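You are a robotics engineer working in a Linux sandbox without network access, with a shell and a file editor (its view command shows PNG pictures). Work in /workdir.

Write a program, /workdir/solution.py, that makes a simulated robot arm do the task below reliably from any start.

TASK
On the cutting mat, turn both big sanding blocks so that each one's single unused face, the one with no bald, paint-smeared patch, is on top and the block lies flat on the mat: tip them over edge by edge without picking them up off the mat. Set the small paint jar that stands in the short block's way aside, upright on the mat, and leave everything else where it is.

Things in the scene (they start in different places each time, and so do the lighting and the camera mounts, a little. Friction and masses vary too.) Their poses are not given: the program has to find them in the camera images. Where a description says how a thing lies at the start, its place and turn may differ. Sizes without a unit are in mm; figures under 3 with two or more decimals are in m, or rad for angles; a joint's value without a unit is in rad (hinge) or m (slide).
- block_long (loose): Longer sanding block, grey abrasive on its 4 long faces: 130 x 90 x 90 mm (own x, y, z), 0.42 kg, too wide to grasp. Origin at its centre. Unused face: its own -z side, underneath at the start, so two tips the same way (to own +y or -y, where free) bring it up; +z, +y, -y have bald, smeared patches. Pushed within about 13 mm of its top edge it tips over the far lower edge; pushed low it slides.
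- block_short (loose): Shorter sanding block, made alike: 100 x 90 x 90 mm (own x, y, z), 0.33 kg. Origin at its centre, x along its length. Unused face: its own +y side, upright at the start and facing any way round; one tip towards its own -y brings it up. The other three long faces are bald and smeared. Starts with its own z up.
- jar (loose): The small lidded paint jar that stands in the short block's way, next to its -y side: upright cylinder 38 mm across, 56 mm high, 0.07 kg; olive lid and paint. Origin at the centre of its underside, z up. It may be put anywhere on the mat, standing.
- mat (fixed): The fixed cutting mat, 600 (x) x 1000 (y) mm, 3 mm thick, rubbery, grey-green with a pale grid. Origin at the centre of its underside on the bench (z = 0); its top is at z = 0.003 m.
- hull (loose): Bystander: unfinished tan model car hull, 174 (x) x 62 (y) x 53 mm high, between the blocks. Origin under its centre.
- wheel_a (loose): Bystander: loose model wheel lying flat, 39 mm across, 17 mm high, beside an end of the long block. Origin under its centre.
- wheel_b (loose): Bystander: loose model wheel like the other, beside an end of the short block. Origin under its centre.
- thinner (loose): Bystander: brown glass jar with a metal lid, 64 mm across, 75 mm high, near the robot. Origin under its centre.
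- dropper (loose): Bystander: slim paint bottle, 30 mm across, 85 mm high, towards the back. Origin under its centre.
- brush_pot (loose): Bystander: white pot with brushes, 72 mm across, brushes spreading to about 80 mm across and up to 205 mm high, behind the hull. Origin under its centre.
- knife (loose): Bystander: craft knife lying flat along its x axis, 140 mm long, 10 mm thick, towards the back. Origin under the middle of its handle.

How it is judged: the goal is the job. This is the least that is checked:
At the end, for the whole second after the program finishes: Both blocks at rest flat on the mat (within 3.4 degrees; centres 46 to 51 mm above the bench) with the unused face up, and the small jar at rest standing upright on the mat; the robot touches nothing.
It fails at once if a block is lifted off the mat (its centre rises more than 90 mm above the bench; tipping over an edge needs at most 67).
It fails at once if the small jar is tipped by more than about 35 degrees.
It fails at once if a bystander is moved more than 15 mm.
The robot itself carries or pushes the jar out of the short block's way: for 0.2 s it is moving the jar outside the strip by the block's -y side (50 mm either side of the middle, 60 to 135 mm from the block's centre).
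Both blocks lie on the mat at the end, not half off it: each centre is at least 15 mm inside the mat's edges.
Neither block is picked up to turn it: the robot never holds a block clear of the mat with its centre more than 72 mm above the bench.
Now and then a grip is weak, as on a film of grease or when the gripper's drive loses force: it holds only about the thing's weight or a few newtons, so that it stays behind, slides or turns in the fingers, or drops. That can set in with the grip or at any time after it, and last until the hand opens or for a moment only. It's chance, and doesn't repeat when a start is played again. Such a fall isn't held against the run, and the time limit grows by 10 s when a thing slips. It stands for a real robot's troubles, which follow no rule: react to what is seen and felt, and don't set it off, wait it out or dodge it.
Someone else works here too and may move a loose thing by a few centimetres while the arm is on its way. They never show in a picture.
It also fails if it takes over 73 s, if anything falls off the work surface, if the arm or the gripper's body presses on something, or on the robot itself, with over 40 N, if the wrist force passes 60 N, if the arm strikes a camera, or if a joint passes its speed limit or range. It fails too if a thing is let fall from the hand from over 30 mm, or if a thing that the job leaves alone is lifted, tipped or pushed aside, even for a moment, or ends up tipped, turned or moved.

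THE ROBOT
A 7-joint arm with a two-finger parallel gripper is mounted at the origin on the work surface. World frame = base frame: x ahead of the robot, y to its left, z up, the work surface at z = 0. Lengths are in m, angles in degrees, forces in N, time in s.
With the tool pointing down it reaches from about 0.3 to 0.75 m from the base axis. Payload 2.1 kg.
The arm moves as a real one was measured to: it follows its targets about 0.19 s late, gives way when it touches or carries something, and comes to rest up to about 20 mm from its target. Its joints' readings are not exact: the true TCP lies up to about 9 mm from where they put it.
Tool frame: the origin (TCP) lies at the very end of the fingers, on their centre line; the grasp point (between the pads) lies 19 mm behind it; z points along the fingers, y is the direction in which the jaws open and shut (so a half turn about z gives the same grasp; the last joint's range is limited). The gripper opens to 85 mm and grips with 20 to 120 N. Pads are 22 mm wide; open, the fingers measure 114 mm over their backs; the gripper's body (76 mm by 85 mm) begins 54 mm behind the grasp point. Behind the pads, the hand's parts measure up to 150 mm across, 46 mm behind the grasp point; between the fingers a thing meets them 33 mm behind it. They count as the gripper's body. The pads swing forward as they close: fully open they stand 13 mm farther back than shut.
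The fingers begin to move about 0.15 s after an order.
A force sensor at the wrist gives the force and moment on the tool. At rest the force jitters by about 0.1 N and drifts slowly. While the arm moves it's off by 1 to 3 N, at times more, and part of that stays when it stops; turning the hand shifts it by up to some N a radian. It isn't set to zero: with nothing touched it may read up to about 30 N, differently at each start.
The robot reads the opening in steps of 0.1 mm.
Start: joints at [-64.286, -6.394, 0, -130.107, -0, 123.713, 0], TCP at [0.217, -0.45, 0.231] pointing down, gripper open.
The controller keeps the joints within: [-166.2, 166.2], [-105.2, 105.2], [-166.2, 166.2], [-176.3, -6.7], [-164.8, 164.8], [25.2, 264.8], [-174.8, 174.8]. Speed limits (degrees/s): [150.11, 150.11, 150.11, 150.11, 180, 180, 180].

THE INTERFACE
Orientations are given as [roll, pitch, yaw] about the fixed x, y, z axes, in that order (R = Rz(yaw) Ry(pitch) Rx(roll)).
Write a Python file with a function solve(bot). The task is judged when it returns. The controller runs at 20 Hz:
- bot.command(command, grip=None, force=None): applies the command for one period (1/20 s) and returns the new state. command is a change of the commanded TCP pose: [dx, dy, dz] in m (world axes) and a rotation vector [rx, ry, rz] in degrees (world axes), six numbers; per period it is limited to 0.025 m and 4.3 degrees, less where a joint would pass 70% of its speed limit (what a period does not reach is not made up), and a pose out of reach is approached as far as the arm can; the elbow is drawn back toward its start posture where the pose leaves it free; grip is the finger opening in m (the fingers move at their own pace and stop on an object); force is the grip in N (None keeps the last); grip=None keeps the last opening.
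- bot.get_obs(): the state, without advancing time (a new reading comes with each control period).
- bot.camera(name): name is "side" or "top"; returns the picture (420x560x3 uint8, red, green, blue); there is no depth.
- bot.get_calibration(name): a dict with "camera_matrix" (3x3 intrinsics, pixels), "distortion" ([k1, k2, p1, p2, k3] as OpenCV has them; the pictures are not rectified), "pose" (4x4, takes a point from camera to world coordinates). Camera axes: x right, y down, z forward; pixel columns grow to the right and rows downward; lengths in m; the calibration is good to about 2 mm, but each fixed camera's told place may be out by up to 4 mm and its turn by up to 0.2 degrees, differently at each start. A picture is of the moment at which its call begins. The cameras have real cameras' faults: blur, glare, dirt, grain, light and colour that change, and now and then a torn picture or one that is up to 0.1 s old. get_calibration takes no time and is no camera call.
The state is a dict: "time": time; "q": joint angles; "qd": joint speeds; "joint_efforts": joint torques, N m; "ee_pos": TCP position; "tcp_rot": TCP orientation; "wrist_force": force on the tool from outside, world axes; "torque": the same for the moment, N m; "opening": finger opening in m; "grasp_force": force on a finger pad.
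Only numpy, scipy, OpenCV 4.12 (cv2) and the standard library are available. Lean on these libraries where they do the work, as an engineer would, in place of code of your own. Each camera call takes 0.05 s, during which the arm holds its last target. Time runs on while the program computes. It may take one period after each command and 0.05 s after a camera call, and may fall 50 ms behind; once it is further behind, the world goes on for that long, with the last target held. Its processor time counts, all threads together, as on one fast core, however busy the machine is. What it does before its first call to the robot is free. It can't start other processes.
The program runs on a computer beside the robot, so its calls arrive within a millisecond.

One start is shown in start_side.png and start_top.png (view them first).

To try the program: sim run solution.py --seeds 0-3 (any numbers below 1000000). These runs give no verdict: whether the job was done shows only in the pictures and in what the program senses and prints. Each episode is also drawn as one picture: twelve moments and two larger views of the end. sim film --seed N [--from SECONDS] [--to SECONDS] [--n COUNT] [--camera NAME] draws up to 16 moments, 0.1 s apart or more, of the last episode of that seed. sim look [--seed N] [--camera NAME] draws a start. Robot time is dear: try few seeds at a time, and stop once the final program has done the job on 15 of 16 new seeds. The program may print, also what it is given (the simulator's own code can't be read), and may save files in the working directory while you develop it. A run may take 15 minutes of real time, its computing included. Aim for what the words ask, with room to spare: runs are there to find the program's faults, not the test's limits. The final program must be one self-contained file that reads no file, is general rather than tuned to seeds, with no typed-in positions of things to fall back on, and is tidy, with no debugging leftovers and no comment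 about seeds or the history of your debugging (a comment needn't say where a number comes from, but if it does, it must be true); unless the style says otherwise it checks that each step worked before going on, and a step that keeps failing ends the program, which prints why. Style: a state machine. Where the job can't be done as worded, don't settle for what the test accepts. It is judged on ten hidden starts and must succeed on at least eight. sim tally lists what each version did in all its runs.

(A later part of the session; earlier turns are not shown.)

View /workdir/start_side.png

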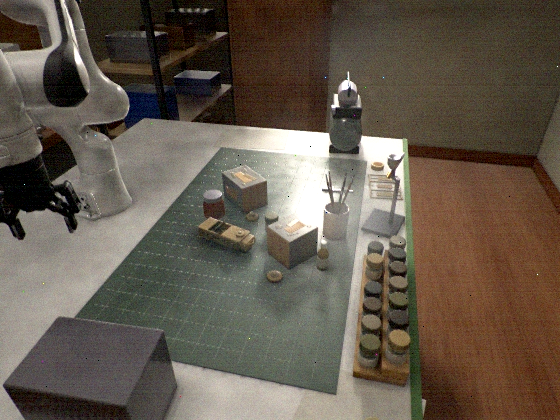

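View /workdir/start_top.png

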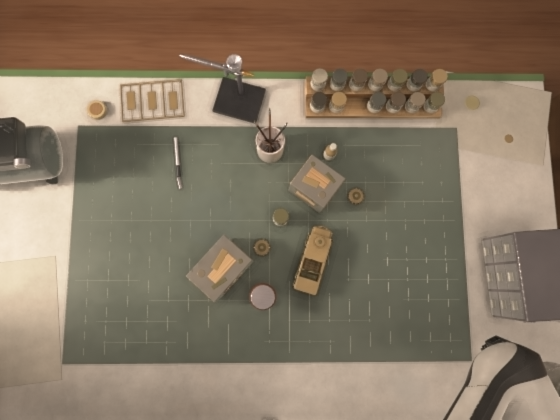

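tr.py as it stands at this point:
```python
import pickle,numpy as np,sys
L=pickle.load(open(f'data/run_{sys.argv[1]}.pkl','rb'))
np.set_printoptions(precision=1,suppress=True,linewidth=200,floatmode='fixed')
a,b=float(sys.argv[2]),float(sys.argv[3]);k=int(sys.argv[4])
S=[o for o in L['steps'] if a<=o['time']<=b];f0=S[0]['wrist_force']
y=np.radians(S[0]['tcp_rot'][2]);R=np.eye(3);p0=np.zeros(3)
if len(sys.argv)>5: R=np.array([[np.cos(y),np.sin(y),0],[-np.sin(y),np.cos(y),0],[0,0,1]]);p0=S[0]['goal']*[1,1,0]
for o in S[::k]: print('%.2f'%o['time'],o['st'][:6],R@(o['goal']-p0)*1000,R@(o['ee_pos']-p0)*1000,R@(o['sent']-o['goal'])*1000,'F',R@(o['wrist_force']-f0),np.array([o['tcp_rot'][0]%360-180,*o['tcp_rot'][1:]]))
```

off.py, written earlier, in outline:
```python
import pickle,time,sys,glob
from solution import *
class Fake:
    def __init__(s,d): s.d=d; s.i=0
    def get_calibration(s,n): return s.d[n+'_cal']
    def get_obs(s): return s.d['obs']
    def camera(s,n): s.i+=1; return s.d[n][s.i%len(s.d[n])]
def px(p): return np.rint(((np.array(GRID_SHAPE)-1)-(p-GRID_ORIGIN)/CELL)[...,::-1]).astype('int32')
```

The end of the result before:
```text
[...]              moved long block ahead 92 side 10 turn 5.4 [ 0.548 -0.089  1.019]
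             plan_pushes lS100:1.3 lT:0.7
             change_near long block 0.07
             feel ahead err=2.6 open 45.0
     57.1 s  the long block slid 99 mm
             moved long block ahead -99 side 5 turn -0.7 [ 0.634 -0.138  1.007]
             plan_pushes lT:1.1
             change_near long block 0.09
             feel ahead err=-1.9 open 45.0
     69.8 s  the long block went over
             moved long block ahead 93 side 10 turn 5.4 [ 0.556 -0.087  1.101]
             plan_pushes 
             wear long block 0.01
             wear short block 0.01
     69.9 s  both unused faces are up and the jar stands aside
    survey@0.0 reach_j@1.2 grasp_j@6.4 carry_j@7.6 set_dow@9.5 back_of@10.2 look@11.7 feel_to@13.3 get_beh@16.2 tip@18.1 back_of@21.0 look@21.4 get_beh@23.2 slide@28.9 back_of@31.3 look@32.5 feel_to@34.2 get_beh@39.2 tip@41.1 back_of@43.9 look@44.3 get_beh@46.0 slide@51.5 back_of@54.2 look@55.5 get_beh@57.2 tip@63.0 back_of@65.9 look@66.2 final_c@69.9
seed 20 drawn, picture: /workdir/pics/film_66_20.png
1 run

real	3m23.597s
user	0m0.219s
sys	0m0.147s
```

```bash
cd /workdir; python3 tr.py 19 17 29 4; python3 tr.py 20 34 44 2 r; python3 - <<'E'
import pickle,numpy as np
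L=pickle.load(open('data/run_19.pkl','rb'))
for o in L['steps'][300::12]: print(round(o['time'],1),o['q'].round(0))
E
```

View /workdir/pics/film_67_19.png

View /workdir/pics/film_66_20.png

```text
17.01 GET_BE [662.3 207.2 250.0] [643.7 234.1 252.0] [ 14.3 -12.9   1.7] F [0.0 0.0 0.0] [ -0.0   0.3 -24.5]
17.21 GET_BE [693.7 152.5 250.0] [677.4 180.0 250.1] [ 13.8 -11.8   4.1] F [ 0.1  0.0 -0.5] [  0.0   0.5 -20.1]
17.41 GET_BE [714.4 108.8 250.0] [706.0 128.2 251.5] [ 5.0 -0.0  0.7] F [-0.5 -0.8 -0.5] [  0.3   0.4 -15.8]
17.61 GET_BE [720.6  94.6 250.0] [720.3  97.4 247.5] [0.3 6.2 4.5] F [ 0.6 -1.8 -1.4] [  0.5   0.1 -12.9]
17.81 GET_BE [720.6  94.6 245.5] [722.6  95.4 248.6] [-0.0  1.8 -7.1] F [-0.3  0.2  0.9] [  0.6  -0.0 -11.9]
18.01 GET_BE [720.6  94.6 220.3] [725.9  95.1 233.4] [ -5.8   2.3 -11.7] F [0.7 0.0 1.3] [  0.9  -0.9 -11.7]
18.21 GET_BE [720.6  94.6 190.6] [721.2  94.6 203.4] [-0.7  3.2 -7.8] F [ 0.0  0.1 -0.4] [  0.8  -0.7 -11.7]
18.41 GET_BE [720.6  94.6 160.9] [720.1  95.3 180.5] [ -0.6   2.6 -15.7] F [ 0.4 -0.1  0.6] [  0.9  -0.7 -11.7]
18.61 GET_BE [720.6  94.6 131.3] [719.7  95.0 145.3] [ 0.2  2.8 -8.0] F [ 0.4 -1.1 -0.2] [  0.8  -0.6 -11.8]
18.81 GET_BE [720.6  94.6 110.6] [719.3  95.2 119.4] [1.3 2.2 1.0] F [ 0.1 -0.1 -0.6] [  0.6  -0.2 -11.7]
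19.01 GET_BE [720.6  94.6 109.0] [718.5  95.0 108.5] [ 2.4  2.4 -1.0] F [ 0.2 -0.1 -0.4] [  0.4   0.1 -11.7]
19.21 GET_BE [720.6  94.6 109.0] [716.7  95.0 109.7] [21.9  4.4  5.1] F [-0.7 -0.4 -0.8] [  0.1   1.5 -11.7]
19.41 GET_BE [720.6  94.6 109.0] [715.9  94.5 117.4] [12.4  3.8 -7.4] F [-0.6 -0.0  0.8] [ -1.4   7.9 -12.0]
19.61 GET_BE [720.6  94.6 109.0] [723.0  93.2 102.2] [-4.0  3.1  7.9] F [-0.2 -0.0 -1.3] [ -0.4  10.1 -12.2]
19.81 GET_BE [720.6  94.6 109.0] [721.8  92.7 106.0] [0.3 4.6 1.8] F [-0.4 -0.9  0.3] [  0.3  10.5 -12.2]
20.21 GET_BE [720.6  94.6 107.3] [720.6  93.0 107.5] [4.9 6.6 0.2] F [ 0.5 -0.1  0.2] [  0.5  10.9 -12.2]
20.41 GET_BE [720.6  94.6  97.5] [719.1  94.5 105.5] [ 3.6  3.2 -8.2] F [0.1 0.1 0.9] [  0.5  11.1 -12.1]
20.61 GET_BE [720.6  94.6  86.0] [715.3  94.1  93.9] [ 8.0  4.3 -7.5] F [-0.8  0.4 -0.1] [  0.3  12.0 -12.1]
20.81 GET_BE [720.6  94.6  74.4] [716.7  94.3  80.1] [ 7.7  4.2 -5.6] F [ 0.1 -0.3 -0.2] [  0.2  12.5 -12.2]
21.01 GET_BE [720.6  94.6  62.9] [716.6  94.5  68.5] [ 9.7  4.2 -5.8] F [-0.2 -0.5 -0.3] [  0.1  12.9 -12.2]
21.21 GET_BE [720.6  94.6  51.4] [720.1  95.0  58.4] [ 6.6  3.7 -7.9] F [0.1 0.2 0.5] [  0.2  12.9 -12.2]
21.41 GET_BE [720.6  94.6  40.5] [717.3  94.6  44.5] [11.8  4.1 -2.6] F [-0.7 -0.7 -0.7] [  0.0  13.7 -12.3]
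21.61 GET_BE [720.6  94.6  37.0] [722.9  95.6  38.2] [ 5.0  2.7 -1.8] F [ 1.1 -0.2  0.6] [  0.3  13.4 -12.3]
21.81 GET_BE [720.6  94.6  37.0] [722.0  95.0  34.6] [7.1 3.6 0.3] F [ 0.1 -0.3 -0.4] [  0.2  13.6 -12.3]
22.01 GET_BE [720.6  94.6  37.0] [722.7  95.3  36.4] [ 5.3  2.8 -2.2] F [ 0.4 -0.5  0.3] [  0.4  13.6 -12.3]
22.21 GET_BE [720.6  94.6  37.0] [722.7  95.1  36.2] [ 5.2  3.0 -0.9] F [ 0.4 -0.4 -0.2] [  0.4  13.6 -12.3]
22.41 GET_BE [720.6  94.6  37.0] [722.7  95.1  36.2] [ 4.5  2.7 -0.8] F [ 0.2 -0.4 -0.0] [  0.5  13.6 -12.4]
22.61 SLIDE [720.2  94.7  37.0] [722.7  95.1  36.2] [-3.7  2.3  4.1] F [ 0.2 -0.4 -0.1] [  0.5  13.6 -12.4]
22.81 SLIDE [715.7  95.7  37.0] [717.4  94.9  35.3] [-2.9  2.8  5.0] F [ 0.0  0.4 -0.4] [  0.3  14.2 -12.4]
23.01 SLIDE [710.9  96.7  37.0] [711.8  96.0  38.1] [-2.7  2.6  2.1] F [0.1 0.1 0.4] [  0.3  14.7 -12.3]
23.21 SLIDE [706.0  97.8  37.0] [708.8  96.5  36.4] [-4.4  3.6  4.6] F [ 0.5 -0.2  0.1] [  0.3  14.5 -12.3]
23.41 SLIDE [701.1  98.9  37.0] [703.2  97.5  36.4] [-2.3  3.5  4.6] F [ 1.0 -0.0 -0.8] [  0.3  14.6 -12.2]
23.61 SLIDE [695.8  99.8  37.0] [701.6  97.9  37.8] [-12.6   5.2   3.2] F [ 2.2 -0.7  0.8] [  0.5  14.1 -12.2]
23.81 SLIDE [685.3 101.7  37.0] [695.8  99.1  37.8] [-10.5   4.6   3.2] F [ 2.3 -1.3  1.1] [  0.7  13.3 -12.2]
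24.01 SLIDE [683.4 102.0  37.0] [682.2 101.5  38.3] [2.4 4.1 3.0] F [-0.3 -0.2 -0.8] [  0.6  14.1 -12.0]
24.21 BACK_O [687.9 101.0  37.0] [682.2 101.5  38.5] [13.9  1.2  0.4] F [ 0.2  0.0 -0.6] [  0.6  14.2 -12.0]
24.41 BACK_O [695.1  99.4  37.0] [688.1 101.6  41.9] [ 9.2 -1.7 -4.8] F [ 0.5 -0.3  0.7] [  0.5  14.7 -11.9]
24.61 BACK_O [695.1  99.4  51.4] [692.1  99.8  39.6] [ 2.1 -0.6 21.5] F [ 0.3 -0.2 -1.3] [  0.6  14.6 -12.1]
24.81 BACK_O [695.1  99.4  79.0] [691.9  99.5  61.7] [ 3.4  0.1 17.3] F [ 0.1 -0.2 -0.2] [  0.6  14.7 -12.0]
25.01 BACK_O [695.1  99.4 107.0] [693.7  99.6  95.0] [ 2.7  0.8 11.4] F [-0.1 -0.3  0.9] [  0.6  14.5 -11.8]
25.21 BACK_O [695.1  99.4 130.8] [693.0  99.5 118.6] [4.9 1.3 8.4] F [ 0.8 -0.3 -0.6] [  0.6  14.7 -11.9]
25.41 LOOK [695.1  99.4 140.8] [695.2  99.5 136.6] [ 2.6  1.1 11.3] F [-0.0  0.2  0.1] [  0.6  14.3 -12.0]
25.61 LOOK [695.1  99.4 173.3] [692.2  99.1 153.2] [ 8.4  1.8 22.8] F [ 0.0 -0.6 -1.3] [  0.4  15.0 -12.0]
25.81 LOOK [695.1  99.4 211.7] [692.3  98.2 197.5] [ 9.9  2.5 13.7] F [ 0.0 -0.7  1.2] [  0.3  15.3 -12.1]
26.01 LOOK [695.1  99.4 244.3] [692.3  97.4 236.4] [15.7  3.8 -3.7] F [ 0.4 -0.0  1.2] [  0.3  15.3 -12.2]
26.21 LOOK [691.6 101.9 250.0] [697.4  99.5 246.6] [-14.9   1.5  -1.7] F [ 0.3 -0.5 -0.1] [  0.5  14.7 -12.1]
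26.41 LOOK [664.4 120.0 250.0] [694.0 103.5 242.8] [-72.4  11.4 -15.7] F [ 0.1 -0.9 -1.5] [  0.4  14.6 -11.9]
26.61 LOOK [611.1 150.3 250.0] [703.6 122.4 276.7] [-73.0  16.2 -47.9] F [-0.2 -1.2 -0.9] [  2.7   7.8 -10.7]
26.81 LOOK [551.2 176.7 250.0] [717.5 159.8 360.7] [-64.6   6.6 -35.4] F [1.6 0.7 0.9] [ 7.4 -5.7 -8.7]
27.01 LOOK [492.8 195.2 250.0] [694.9 193.8 445.6] [-48.4  -5.0 -34.8] F [0.8 0.4 3.3] [ 10.1 -17.3  -6.2]
27.21 LOOK [460.9 202.5 250.0] [635.5 203.8 440.5] [-25.6   0.1 -28.8] F [-0.6 -0.2  7.1] [  7.8 -18.3  -2.1]
27.41 LOOK [456.8 203.4 250.0] [549.4 191.4 296.7] [-28.9  18.5 -29.2] F [-0.6  0.8 -6.1] [ 1.9 -4.9  1.4]
27.61 LOOK [456.8 203.4 250.0] [508.3 193.8 226.4] [-33.5  14.7   5.8] F [-2.0 -0.9 -4.9] [0.0 0.6 3.4]
27.81 LOOK [456.8 203.4 250.0] [509.4 195.3 252.7] [-38.2  17.2 -25.5] F [-0.4 -0.2  0.7] [ 0.3 -1.1  3.5]
28.01 LOOK [456.8 203.4 250.0] [501.4 193.3 257.1] [-41.5  22.8 -23.8] F [ 0.5 -0.3  0.9] [ 0.1 -1.3  3.7]
28.21 LOOK [456.8 203.4 250.0] [494.5 196.5 249.3] [-41.5  21.6 -16.4] F [-0.5 -0.1 -0.6] [-0.1 -0.7  4.2]
28.41 BACK_O [456.8 203.4 250.0] [495.2 196.7 252.2] [-41.5  24.7 -21.2] F [-0.0 -0.6 -0.2] [ 0.0 -1.0  4.2]
28.61 LOOK [456.8 203.4 248.2] [494.7 198.1 252.2] [-36.9  27.5 -35.4] F [ 0.3 -0.3  0.1] [ 0.0 -1.0  4.1]
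28.81 LOOK [456.8 203.4 224.6] [495.5 200.6 244.0] [-37.5  26.8 -49.5] F [ 0.4 -0.7  1.5] [ 0.1 -0.9  3.6]
34.29 FEEL_T [  0.0   0.0 137.4] [  0.2  -0.2 136.9] [-7.4 -5.2 18.6] F [0.0 0.0 0.0] [  0.2  -0.2 -49.5]
34.39 FEEL_T [  0.0   0.0 146.7] [ -1.5  -1.2 137.6] [-5.9 -4.0 25.0] F [-1.2 -0.6 -1.0] [  0.0   0.3 -49.5]
34.49 FEEL_T [  0.0   0.0 163.8] [ -2.2  -1.8 145.3] [-3.6 -2.5 25.9] F [-0.5  0.4 -2.0] [ -0.4   1.1 -49.5]
34.59 FEEL_T [  0.0   0.0 182.9] [ -0.1  -0.8 161.9] [-5.7 -3.5 23.7] F [ 0.1 -0.0  0.4] [ -0.6   1.6 -49.5]
34.69 FEEL_T [  0.0   0.0 202.1] [  2.0   0.6 182.0] [-8.6 -5.6 22.0] F [0.2 0.6 0.8] [ -0.5   1.7 -49.4]
34.79 FEEL_T [  0.0   0.0 221.2] [  1.1   0.5 201.4] [-6.9 -5.4 21.6] F [-0.1  0.5  0.1] [ -0.4   1.7 -49.4]
34.89 FEEL_T [  0.0   0.0 238.3] [ -0.5  -0.4 220.5] [-4.5 -3.9 16.1] F [-0.5 -0.4  0.4] [ -0.3   1.6 -49.4]
34.99 FEEL_T [  0.0   0.0 247.9] [ -0.3  -0.5 238.7] [-5.1 -3.7  3.7] F [-0.2 -0.6  1.0] [ -0.0   1.2 -49.4]
35.09 FEEL_T [  1.2   1.3 250.0] [  1.4   0.4 250.0] [ 2.0  9.6 -6.9] F [-0.4 -0.2  1.8] [  0.4   0.5 -49.4]
35.19 FEEL_T [  5.9   6.3 250.0] [  1.6   1.4 252.3] [10.7 17.3  2.4] F [-0.3 -0.8  0.5] [  0.4   0.2 -49.4]
35.29 FEEL_T [ 16.4  17.9 250.0] [  3.4   5.8 252.1] [21.0 24.1  4.6] F [-1.5 -1.0 -0.5] [  0.5   0.3 -49.2]
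35.39 FEEL_T [ 32.3  36.3 250.0] [ 14.3  17.0 255.9] [24.7 29.2  1.4] F [-1.6 -1.1 -0.2] [  0.7  -0.1 -48.9]
35.49 FEEL_T [ 50.9  59.8 250.0] [ 32.7  35.0 260.4] [16.5 28.0 -3.5] F [-1.0 -0.8  1.3] [  0.9  -0.7 -48.3]
35.59 FEEL_T [ 69.4  85.1 250.0] [ 51.4  57.8 259.7] [12.0 26.5 -3.2] F [-0.4 -0.5  0.7] [  0.8  -0.8 -47.0]
35.69 FEEL_T [ 86.7 111.3 250.0] [ 65.8  81.7 254.5] [17.8 29.2  2.8] F [-0.9  0.8 -0.4] [  0.3  -0.0 -45.3]
35.79 FEEL_T [102.2 136.9 250.0] [ 82.4 108.1 252.4] [15.9 26.0  3.9] F [-0.7 -0.6 -0.9] [ -0.1   0.5 -43.5]
35.89 FEEL_T [114.0 158.2 250.0] [101.0 135.2 254.0] [ 5.8 16.2 -2.1] F [-0.2  1.0  0.8] [ -0.3   0.7 -41.6]
35.99 FEEL_T [121.2 172.1 250.0] [115.4 157.8 251.9] [-2.0  8.1 -3.1] F [0.1 1.6 1.1] [ -0.3   0.6 -39.9]
36.09 FEEL_T [124.4 178.4 250.0] [121.9 172.3 244.9] [-4.3  2.3  3.6] F [ 0.4  0.5 -0.7] [ -0.2   0.6 -38.5]
36.19 FEEL_T [125.1 179.8 250.0] [123.8 179.1 241.0] [-3.8  0.4  7.4] F [-0.3  0.8 -1.4] [ -0.2   0.7 -37.6]
36.29 FEEL_T [125.1 179.8 250.0] [126.2 181.7 244.2] [-3.5  4.5  2.7] F [0.0 0.5 0.2] [ -0.1   0.4 -37.5]
36.39 FEEL_T [125.1 179.8 250.0] [128.3 183.4 248.4] [-6.4  2.0 -2.2] F [-0.2 -0.1  1.1] [  0.1   0.0 -37.4]
36.49 FEEL_T [125.1 179.8 250.0] [128.3 183.4 248.3] [-6.1  2.0  0.2] F [-0.6 -0.2 -0.0] [  0.1   0.0 -37.4]
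36.59 FEEL_T [125.1 179.8 248.1] [128.0 183.2 247.9] [ -5.0   2.9 -11.2] F [-0.3  0.2  0.2] [  0.1   0.1 -37.4]
36.69 FEEL_T [125.1 179.8 240.9] [128.5 183.5 246.4] [ -6.1   2.0 -15.4] F [-0.2 -0.3  0.9] [  0.1  -0.1 -37.3]
36.79 FEEL_T [125.1 179.8 227.7] [129.3 184.0 238.6] [ -8.8  -0.0 -13.4] F [0.1 0.3 1.4] [  0.4  -0.7 -37.2]
36.89 FEEL_T [125.1 179.8 212.9] [127.5 182.5 224.8] [-7.6  0.8 -9.9] F [-0.4  0.6 -0.2] [  0.5  -1.0 -37.0]
36.99 FEEL_T [125.1 179.8 198.1] [124.3 180.1 211.3] [ -3.6   3.5 -10.2] F [-0.9  0.3 -0.0] [  0.5  -0.9 -36.9]
37.09 FEEL_T [125.1 179.8 183.2] [123.3 179.4 199.9] [ -2.8   3.6 -14.0] F [-0.8 -0.0  0.9] [  0.4  -0.9 -36.8]
37.19 FEEL_T [125.1 179.8 168.4] [124.3 180.2 186.8] [ -4.7   2.0 -16.0] F [-0.1 -0.2 -0.0] [  0.5  -1.0 -36.8]
37.29 FEEL_T [125.1 179.8 153.5] [124.9 180.3 169.8] [ -5.3   1.5 -13.0] F [0.1 0.3 0.3] [  0.4  -1.1 -36.8]
37.39 FEEL_T [125.1 179.8 138.7] [124.0 179.5 152.1] [-3.5  2.5 -9.2] F [ 0.2 -0.1 -0.4] [  0.3  -0.9 -36.8]
37.49 FEEL_T [125.1 179.8 124.3] [123.6 179.1 137.5] [-2.4  3.0 -8.3] F [-0.3  0.2 -0.6] [  0.2  -0.7 -36.8]
37.59 FEEL_T [125.1 179.8 113.4] [124.4 179.5 125.8] [-3.4  2.2 -4.1] F [ 0.6 -0.0 -0.6] [  0.2  -0.7 -36.8]
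37.69 FEEL_T [125.1 179.8 109.0] [124.8 179.5 115.4] [-3.9  1.9 -2.8] F [-0.1  0.8 -0.5] [  0.1  -0.5 -36.8]
37.79 FEEL_T [125.1 179.8 109.0] [124.4 178.9 108.3] [-3.0  2.9 -1.0] F [-0.4  0.2 -0.6] [ -0.0  -0.3 -36.8]
37.89 FEEL_T [125.1 179.8 109.0] [123.9 178.4 106.0] [-2.2  3.7  2.1] F [-0.5  0.1 -0.4] [ -0.1  -0.1 -36.8]
37.99 FEEL_T [125.1 179.8 107.6] [124.0 178.6 106.2] [-2.4  3.2 -3.0] F [-0.3 -0.0  0.4] [ -0.1  -0.1 -36.8]
38.09 FEEL_T [125.1 179.8 104.8] [124.0 178.8 106.1] [-2.1  3.1 -2.4] F [-0.4  0.0  0.1] [ -0.0  -0.1 -36.8]
38.19 FEEL_T [125.1 179.8 102.0] [124.2 179.0 105.5] [-2.3  3.0 -4.9] F [-0.6  0.3  0.4] [ -0.0  -0.2 -36.8]
38.29 FEEL_T [125.1 179.8  99.2] [124.7 179.1 103.5] [-2.7  3.2 -5.3] F [-0.4  0.3  0.4] [  0.0  -0.2 -36.8]
38.39 FEEL_T [125.1 179.8  96.4] [125.0 179.3  99.9] [-2.9  3.1 -4.0] F [-0.3  0.2  0.2] [  0.0  -0.2 -36.8]
38.49 FEEL_T [125.1 179.8  93.6] [125.0 179.4  96.0] [-2.7  3.2 -2.6] F [-0.2 -0.1 -0.2] [  0.0  -0.2 -36.8]
38.59 FEEL_T [125.1 179.8  90.8] [124.9 179.5  93.0] [-2.5  3.1 -2.6] F [-0.3  0.1 -0.2] [  0.0  -0.1 -36.8]
38.69 FEEL_T [125.1 179.8  88.0] [125.1 179.6  92.7] [-2.6  3.2 -5.4] F [-1.3 -0.4  4.0] [  0.0  -0.1 -36.8]
38.79 FEEL_T [125.1 179.6  95.1] [125.1 179.6  92.6] [-8.7 -1.4  8.6] F [-1.4 -0.5  4.2] [  0.0  -0.1 -36.8]
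38.89 FEEL_T [125.1 179.6 100.7] [124.5 179.1  93.8] [-6.5 -0.6 13.7] F [-0.3 -0.1 -0.5] [ -0.0   0.0 -36.8]
38.99 FEEL_T [125.1 179.6 106.3] [124.2 179.0  97.7] [-5.1 -0.3  9.5] F [-0.6 -0.2 -0.7] [ -0.1   0.3 -36.8]
39.09 FEEL_T [125.1 179.6 108.7] [125.6 180.0 104.0] [-6.7 -2.0  7.0] F [-0.2 -0.3  0.2] [ -0.1   0.3 -36.8]
39.19 FEEL_T [125.1 179.6 108.7] [126.6 180.8 108.4] [-8.0 -2.9  5.7] F [-0.3 -0.2  0.7] [ -0.0   0.2 -36.8]
39.29 GET_BE [128.8 180.4 108.7] [127.0 181.0 109.5] [ 2.4  3.1 -0.5] F [-0.3  0.1  0.0] [ -0.0   0.1 -36.8]
39.39 GET_BE [137.7 182.4 108.7] [128.7 180.7 109.5] [14.1  7.8  1.2] F [-0.9 -0.3 -0.2] [ -0.1   0.2 -36.9]
39.49 GET_BE [149.6 185.1 108.7] [135.9 181.8 111.0] [13.4  8.8  0.2] F [-1.1 -0.1  0.1] [ -0.2   0.6 -37.0]
39.59 GET_BE [161.9 187.8 108.7] [148.7 184.9 113.2] [11.1  7.9 -3.0] F [-0.1 -0.3  0.6] [ -0.3   0.7 -37.1]
39.69 GET_BE [174.1 190.5 108.7] [162.1 187.9 112.6] [ 9.4  7.3 -2.6] F [-0.5 -0.2  0.5] [ -0.3   0.6 -37.1]
39.79 GET_BE [185.0 193.0 108.7] [173.8 190.1 109.5] [5.9 6.9 0.8] F [-0.5  0.3 -0.0] [ -0.3   0.6 -37.1]
39.89 GET_BE [191.1 194.3 108.7] [184.1 192.3 107.4] [-2.1  4.1  2.1] F [ 0.3  0.8 -0.5] [ -0.3   0.6 -37.1]
39.99 GET_BE [192.5 194.6 108.7] [191.5 194.3 106.8] [-8.2  1.2  1.2] F [ 0.3  0.3 -0.2] [ -0.2   0.4 -37.1]
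40.29 GET_BE [192.5 194.6 108.0] [193.2 194.6 106.6] [ 0.3  4.8 -2.9] F [-0.3  0.2  0.1] [ -0.2   0.3 -37.1]
40.39 GET_BE [192.5 194.6 105.7] [193.5 194.8 106.7] [-2.8  2.7 -4.7] F [-0.5  0.2 -0.2] [ -0.1   0.2 -37.1]
40.49 GET_BE [192.5 194.6 101.3] [195.0 195.8 106.1] [-5.0  1.3 -6.7] F [-0.1  0.3  0.8] [  0.0  -0.2 -37.0]
40.59 GET_BE [192.5 194.6  96.4] [194.5 195.5 101.9] [-4.8  1.5 -5.9] F [0.0 0.1 0.3] [  0.1  -0.5 -37.0]
40.69 GET_BE [192.5 194.6  91.5] [192.5 194.3  96.0] [-2.3  3.1 -3.9] F [-0.7 -0.3  0.0] [  0.1  -0.5 -37.0]
40.79 GET_BE [192.5 194.6  86.7] [191.6 193.9  91.3] [-1.5  3.5 -3.5] F [-0.5 -0.2  0.6] [  0.1  -0.4 -37.0]
40.89 GET_BE [192.5 194.6  83.1] [191.6 194.0  87.5] [-2.3  3.0 -2.4] F [-0.2  0.1 -0.1] [  0.1  -0.3 -37.0]
40.99 GET_BE [192.5 194.6  81.7] [191.6 194.0  83.9] [-2.4  3.1 -1.8] F [-0.7  0.1 -0.3] [  0.1  -0.3 -37.0]
41.09 GET_BE [192.5 194.6  81.7] [191.4 193.8  81.3] [-2.0  3.4 -1.0] F [-0.4 -0.1 -0.1] [  0.1  -0.2 -37.0]
41.19 TIP [192.1 194.5  81.7] [191.2 193.7  80.5] [-8.5  0.2  5.3] F [-0.4 -0.2 -0.1] [  0.1  -0.2 -37.0]
41.29 TIP [190.0 194.1  81.7] [191.2 193.9  80.6] [-10.4  -0.8   4.5] F [-0.2 -0.3  0.0] [  0.1  -0.2 -37.0]
41.39 TIP [187.6 193.6  81.7] [190.9 194.2  80.6] [-10.6  -1.8   4.5] F [-0.1  0.3  0.0] [  0.1  -0.3 -37.0]
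41.49 TIP [185.2 193.0  81.7] [189.4 193.6  80.3] [-11.4  -2.0   5.1] F [-0.0  0.2 -0.1] [  0.2  -0.3 -36.9]
41.59 TIP [182.7 192.5  81.7] [186.6 192.7  80.0] [-10.5  -1.7   5.7] F [-0.5  0.3 -0.2] [  0.2  -0.3 -36.9]
41.69 TIP [180.3 191.9  81.7] [183.5 192.4  80.5] [-9.4 -2.4  5.4] F [-0.3  0.2 -0.2] [  0.2  -0.3 -36.8]
41.79 TIP [177.8 191.4  81.7] [180.9 192.4  81.4] [-9.2 -3.5  4.6] F [-0.3 -0.1  0.1] [  0.2  -0.3 -36.7]
41.89 TIP [175.4 190.9  81.7] [178.6 192.0  81.6] [-9.6 -3.9  4.5] F [ 0.1 -0.2  0.6] [  0.2  -0.3 -36.6]
41.99 TIP [173.0 190.3  81.7] [176.3 190.9  81.0] [-9.7 -3.3  5.4] F [ 0.2 -0.0  0.3] [  0.1  -0.3 -36.5]
42.09 TIP [171.0 189.9  82.2] [175.8 190.9  81.4] [-9.1 -3.3  8.1] F [ 1.7  0.6 -0.6] [  0.2  -0.6 -36.6]
42.19 TIP [168.3 189.2  84.5] [174.9 190.7  82.4] [-18.1  -5.7   8.8] F [ 2.0  0.4 -0.1] [  0.2  -0.7 -36.6]
42.29 TIP [163.5 188.1  89.0] [172.7 190.3  84.4] [-17.7  -6.1   9.0] F [3.0 0.6 0.3] [  0.2  -0.9 -36.7]
42.39 TIP [157.9 186.8  93.8] [168.4 189.3  88.6] [-19.2  -6.6   8.1] F [2.6 1.1 0.9] [  0.2  -1.1 -36.7]
42.49 TIP [152.1 185.6  98.3] [162.0 188.0  94.1] [-18.9  -6.6   6.9] F [2.3 0.4 1.0] [  0.2  -1.0 -36.7]
42.59 TIP [146.0 184.2 102.4] [155.0 186.5  99.4] [-18.2  -6.5   5.4] F [1.8 1.1 1.5] [  0.2  -0.9 -36.7]
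42.69 TIP [139.7 182.8 106.1] [148.0 185.0 103.8] [-18.0  -6.5   4.9] F [1.3 0.8 1.4] [  0.2  -0.8 -36.7]
42.79 TIP [133.2 181.4 109.4] [141.6 183.6 107.4] [-18.7  -6.9   4.7] F [1.6 1.4 1.4] [  0.2  -0.8 -36.7]
42.89 TIP [126.4 179.9 112.3] [135.0 182.2 110.5] [-19.3  -7.0   4.5] F [1.8 1.1 1.8] [  0.2  -0.7 -36.7]
42.99 TIP [119.5 178.4 114.7] [127.8 180.7 113.4] [-19.2  -7.1   3.9] F [1.2 1.4 1.8] [  0.2  -0.7 -36.7]
43.09 TIP [112.5 176.8 116.6] [120.1 179.0 115.8] [-18.5  -7.0   3.3] F [0.9 1.0 2.5] [  0.2  -0.6 -36.7]
43.19 TIP [105.3 175.2 118.1] [112.3 177.4 117.7] [-17.8  -7.0   2.8] F [0.2 1.1 2.3] [  0.2  -0.4 -36.7]
43.29 TIP [ 98.1 173.6 119.1] [104.7 175.8 119.1] [-17.7  -7.1   2.5] F [-0.7  0.4  1.7] [  0.2  -0.3 -36.7]
43.39 TIP [ 90.8 172.0 119.6] [ 97.0 173.5 119.3] [-17.1  -6.7   2.6] F [-0.2  0.2  0.8] [  0.1  -0.2 -36.7]
43.49 TIP [ 83.6 170.4 119.7] [ 89.2 170.8 118.3] [-16.1  -5.2   4.1] F [-0.9  0.4 -0.0] [ -0.0   0.0 -36.8]
43.59 TIP [ 77.1 169.0 119.4] [ 81.9 168.8 117.5] [-13.1  -3.8   5.2] F [ 0.1 -0.4  0.0] [ -0.1   0.2 -36.8]
43.69 TIP [ 73.4 168.2 119.1] [ 75.7 168.0 118.0] [-8.2 -2.9  5.0] F [-0.7 -0.1 -0.1] [ -0.1   0.2 -36.8]
43.79 TIP [ 72.6 168.0 119.0] [ 72.0 167.7 119.4] [-5.7 -2.3  3.6] F [-0.6  0.4  0.2] [ -0.1   0.3 -36.8]
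43.89 TIP [ 72.6 168.0 119.0] [ 71.2 167.4 120.1] [-8.9 -2.5  2.6] F [-0.2 -0.1  0.3] [ -0.1   0.3 -36.7]
43.99 BACK_O [ 72.6 168.0 120.3] [ 70.7 167.1 119.6] [-10.2  -3.7  12.3] F [-0.3 -0.1  0.4] [ -0.1   0.3 -36.8]
17.3 [ 14.  31.  -2. -76.   1. 106.  30.]
17.9 [  9.  35.  -2. -71.   2. 106.  18.]
18.5 [  9.  36.  -2. -80.   2. 117.  18.]
19.1 [  9.  40.  -1. -82.   2. 122.  18.]
19.7 [  6.  53.   0. -59.   3. 102.  17.]
20.5 [  5.  53.   1. -59.   3. 101.  17.]
21.1 [  5.  58.   1. -55.   3. 101.  17.]
21.7 [  5.  63.   1. -50.   3. 100.  17.]
22.3 [  5.  63.   2. -50.   3. 100.  17.]
22.9 [  5.  61.   2. -53.   3. 100.  17.]
23.5 [  5.  57.   2. -60.   3. 104.  17.]
24.1 [  5.  51.   3. -71.   3. 109.  17.]
24.7 [  5.  54.   3. -65.   3. 105.  17.]
25.3 [  5.  49.   3. -61.   3.  97.  18.]
25.9 [  5.  48.   3. -49.   3.  84.  19.]
26.5 [  6.  46.   3. -50.   3.  84.  19.]
27.1 [ 11.   8.   6. -87.   2. 116.  18.]
27.7 [  14.    1.    7. -121.    0.  122.   17.]
28.3 [  15.   -3.    7. -123.    0.  121.   17.]
28.9 [  16.   -1.    6. -125.   -0.  125.   19.]
29.5 [  18.    7.    5. -130.   -1.  137.   20.]
30.1 [  18.    7.    4. -130.   -1.  137.   20.]
30.7 [  19.    7.    3. -129.   -1.  137.   20.]
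31.3 [  20.    7.    3. -129.   -1.  137.   20.]
31.9 [  20.    7.    2. -129.   -1.  137.   20.]
32.5 [  20.    7.    2. -129.   -1.  137.   20.]
33.1 [  21.    7.    2. -129.   -1.  137.   20.]
33.7 [  21.    7.    2. -129.   -1.  137.   20.]
34.3 [  21.    7.    1. -129.   -1.  137.   20.]
34.9 [  21.    7.    1. -129.   -1.  137.   20.]
```

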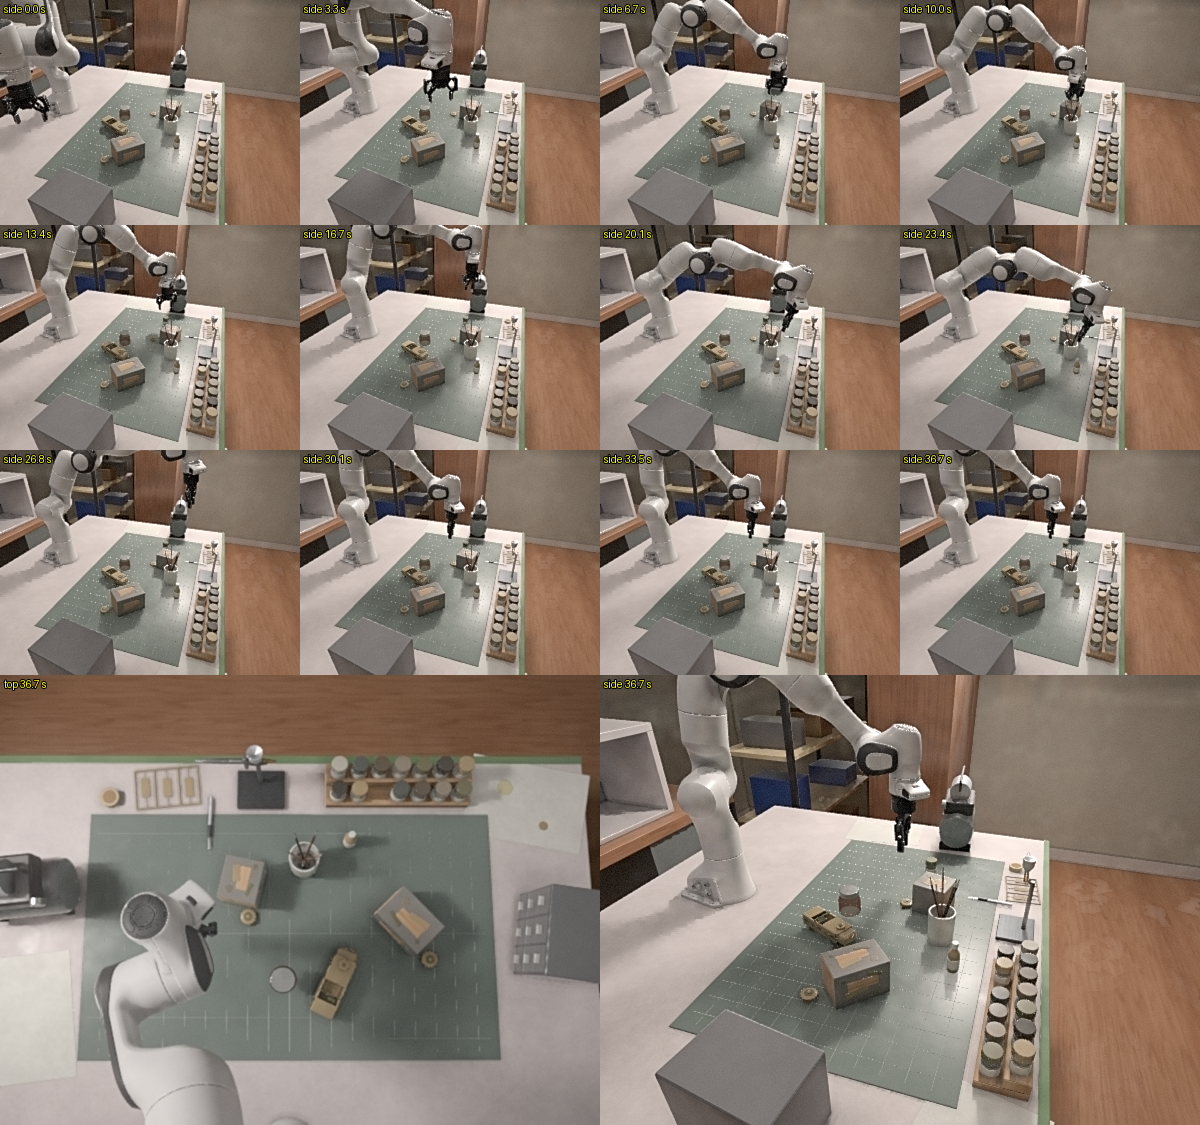

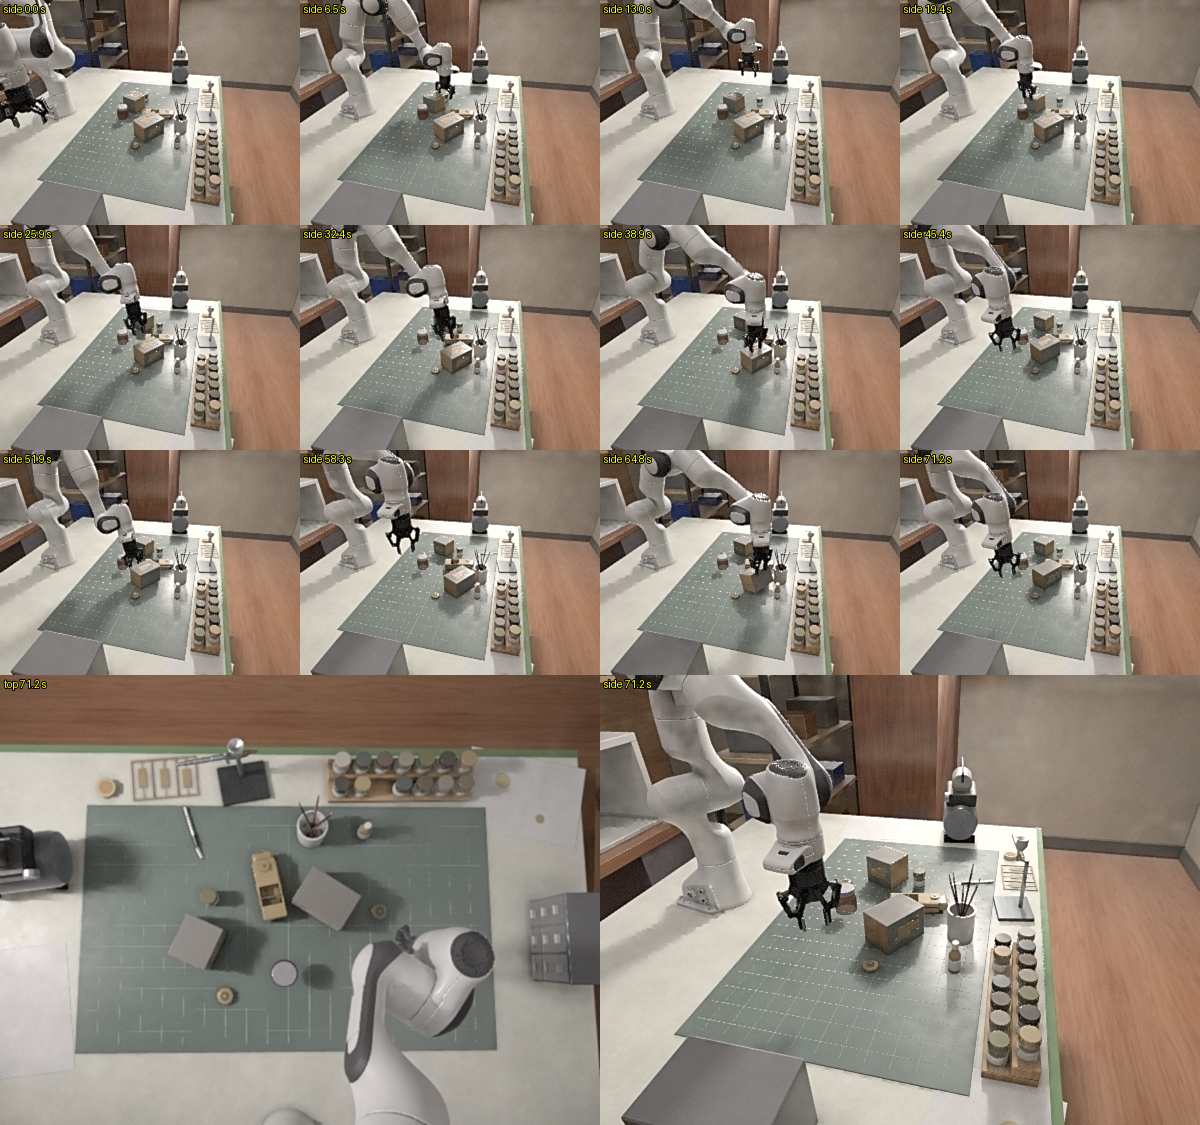

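```bash
cd /workdir; cat > replay.py <<'E'
from off import *
from itertools import groupby
def looks(L):
    out=[]
    for st,g in groupby(L['views'],key=lambda v:v[3]):
        g=list(g)
        while st in('SURVEY','LOOK') and g:
            n=8 if st=='SURVEY' else 5
            out.append(dict(top=[v[2] for v in g[:n]],side=[v[2] for v in g[n:n+4]],obs=g[0][1],top_cal=L['top_cal'],side_cal=L['side_cal']));g=g[n+4:]
    return out
if __name__=='__main__':
  ims=[]
  for s in sys.argv[1:]:
    L=pickle.load(open(f'data/run_{s}.pkl','rb'));D=looks(L);b=Fake(D[0]);j=Job(b);j.survey();j.choose()
    for d in D:
        b.d=d;j.arm=Arm(b);j.views=j.take_views(len(d['top']),4);t=d['obs']['time']
        ev=[e for e in L['ev'] if e[0]>t and e[1]=='CHOOSE']
        if not ev: continue
        P=ev[0][2]
        if d is not D[0]:
            j.jar.pose=P[2]
            for p in P[:2]:
                max(j.blocks,key=lambda k:j.views[0].outline_match(k.shape,p[None],1.)[0][0]).pose=p
            j.bystanders.update(j.views,j.things);j.pushes=[]
        im=drawplan(j,np.mean(d['top'],0)).copy();cv2.putText(im,'%s %.0f'%(s,t),(5,25),0,.7,(0,0,255),2);ims.append(im)
  while len(ims)%3:ims.append(ims[0]*0)
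  cv2.imwrite('pics/r.png',cv2.resize(np.vstack([np.hstack(ims[i:i+3]) for i in range(0,len(ims),3)]),None,fx=1.5,fy=1.5))
E
python3 replay.py 19 20
```

View /workdir/pics/r.png

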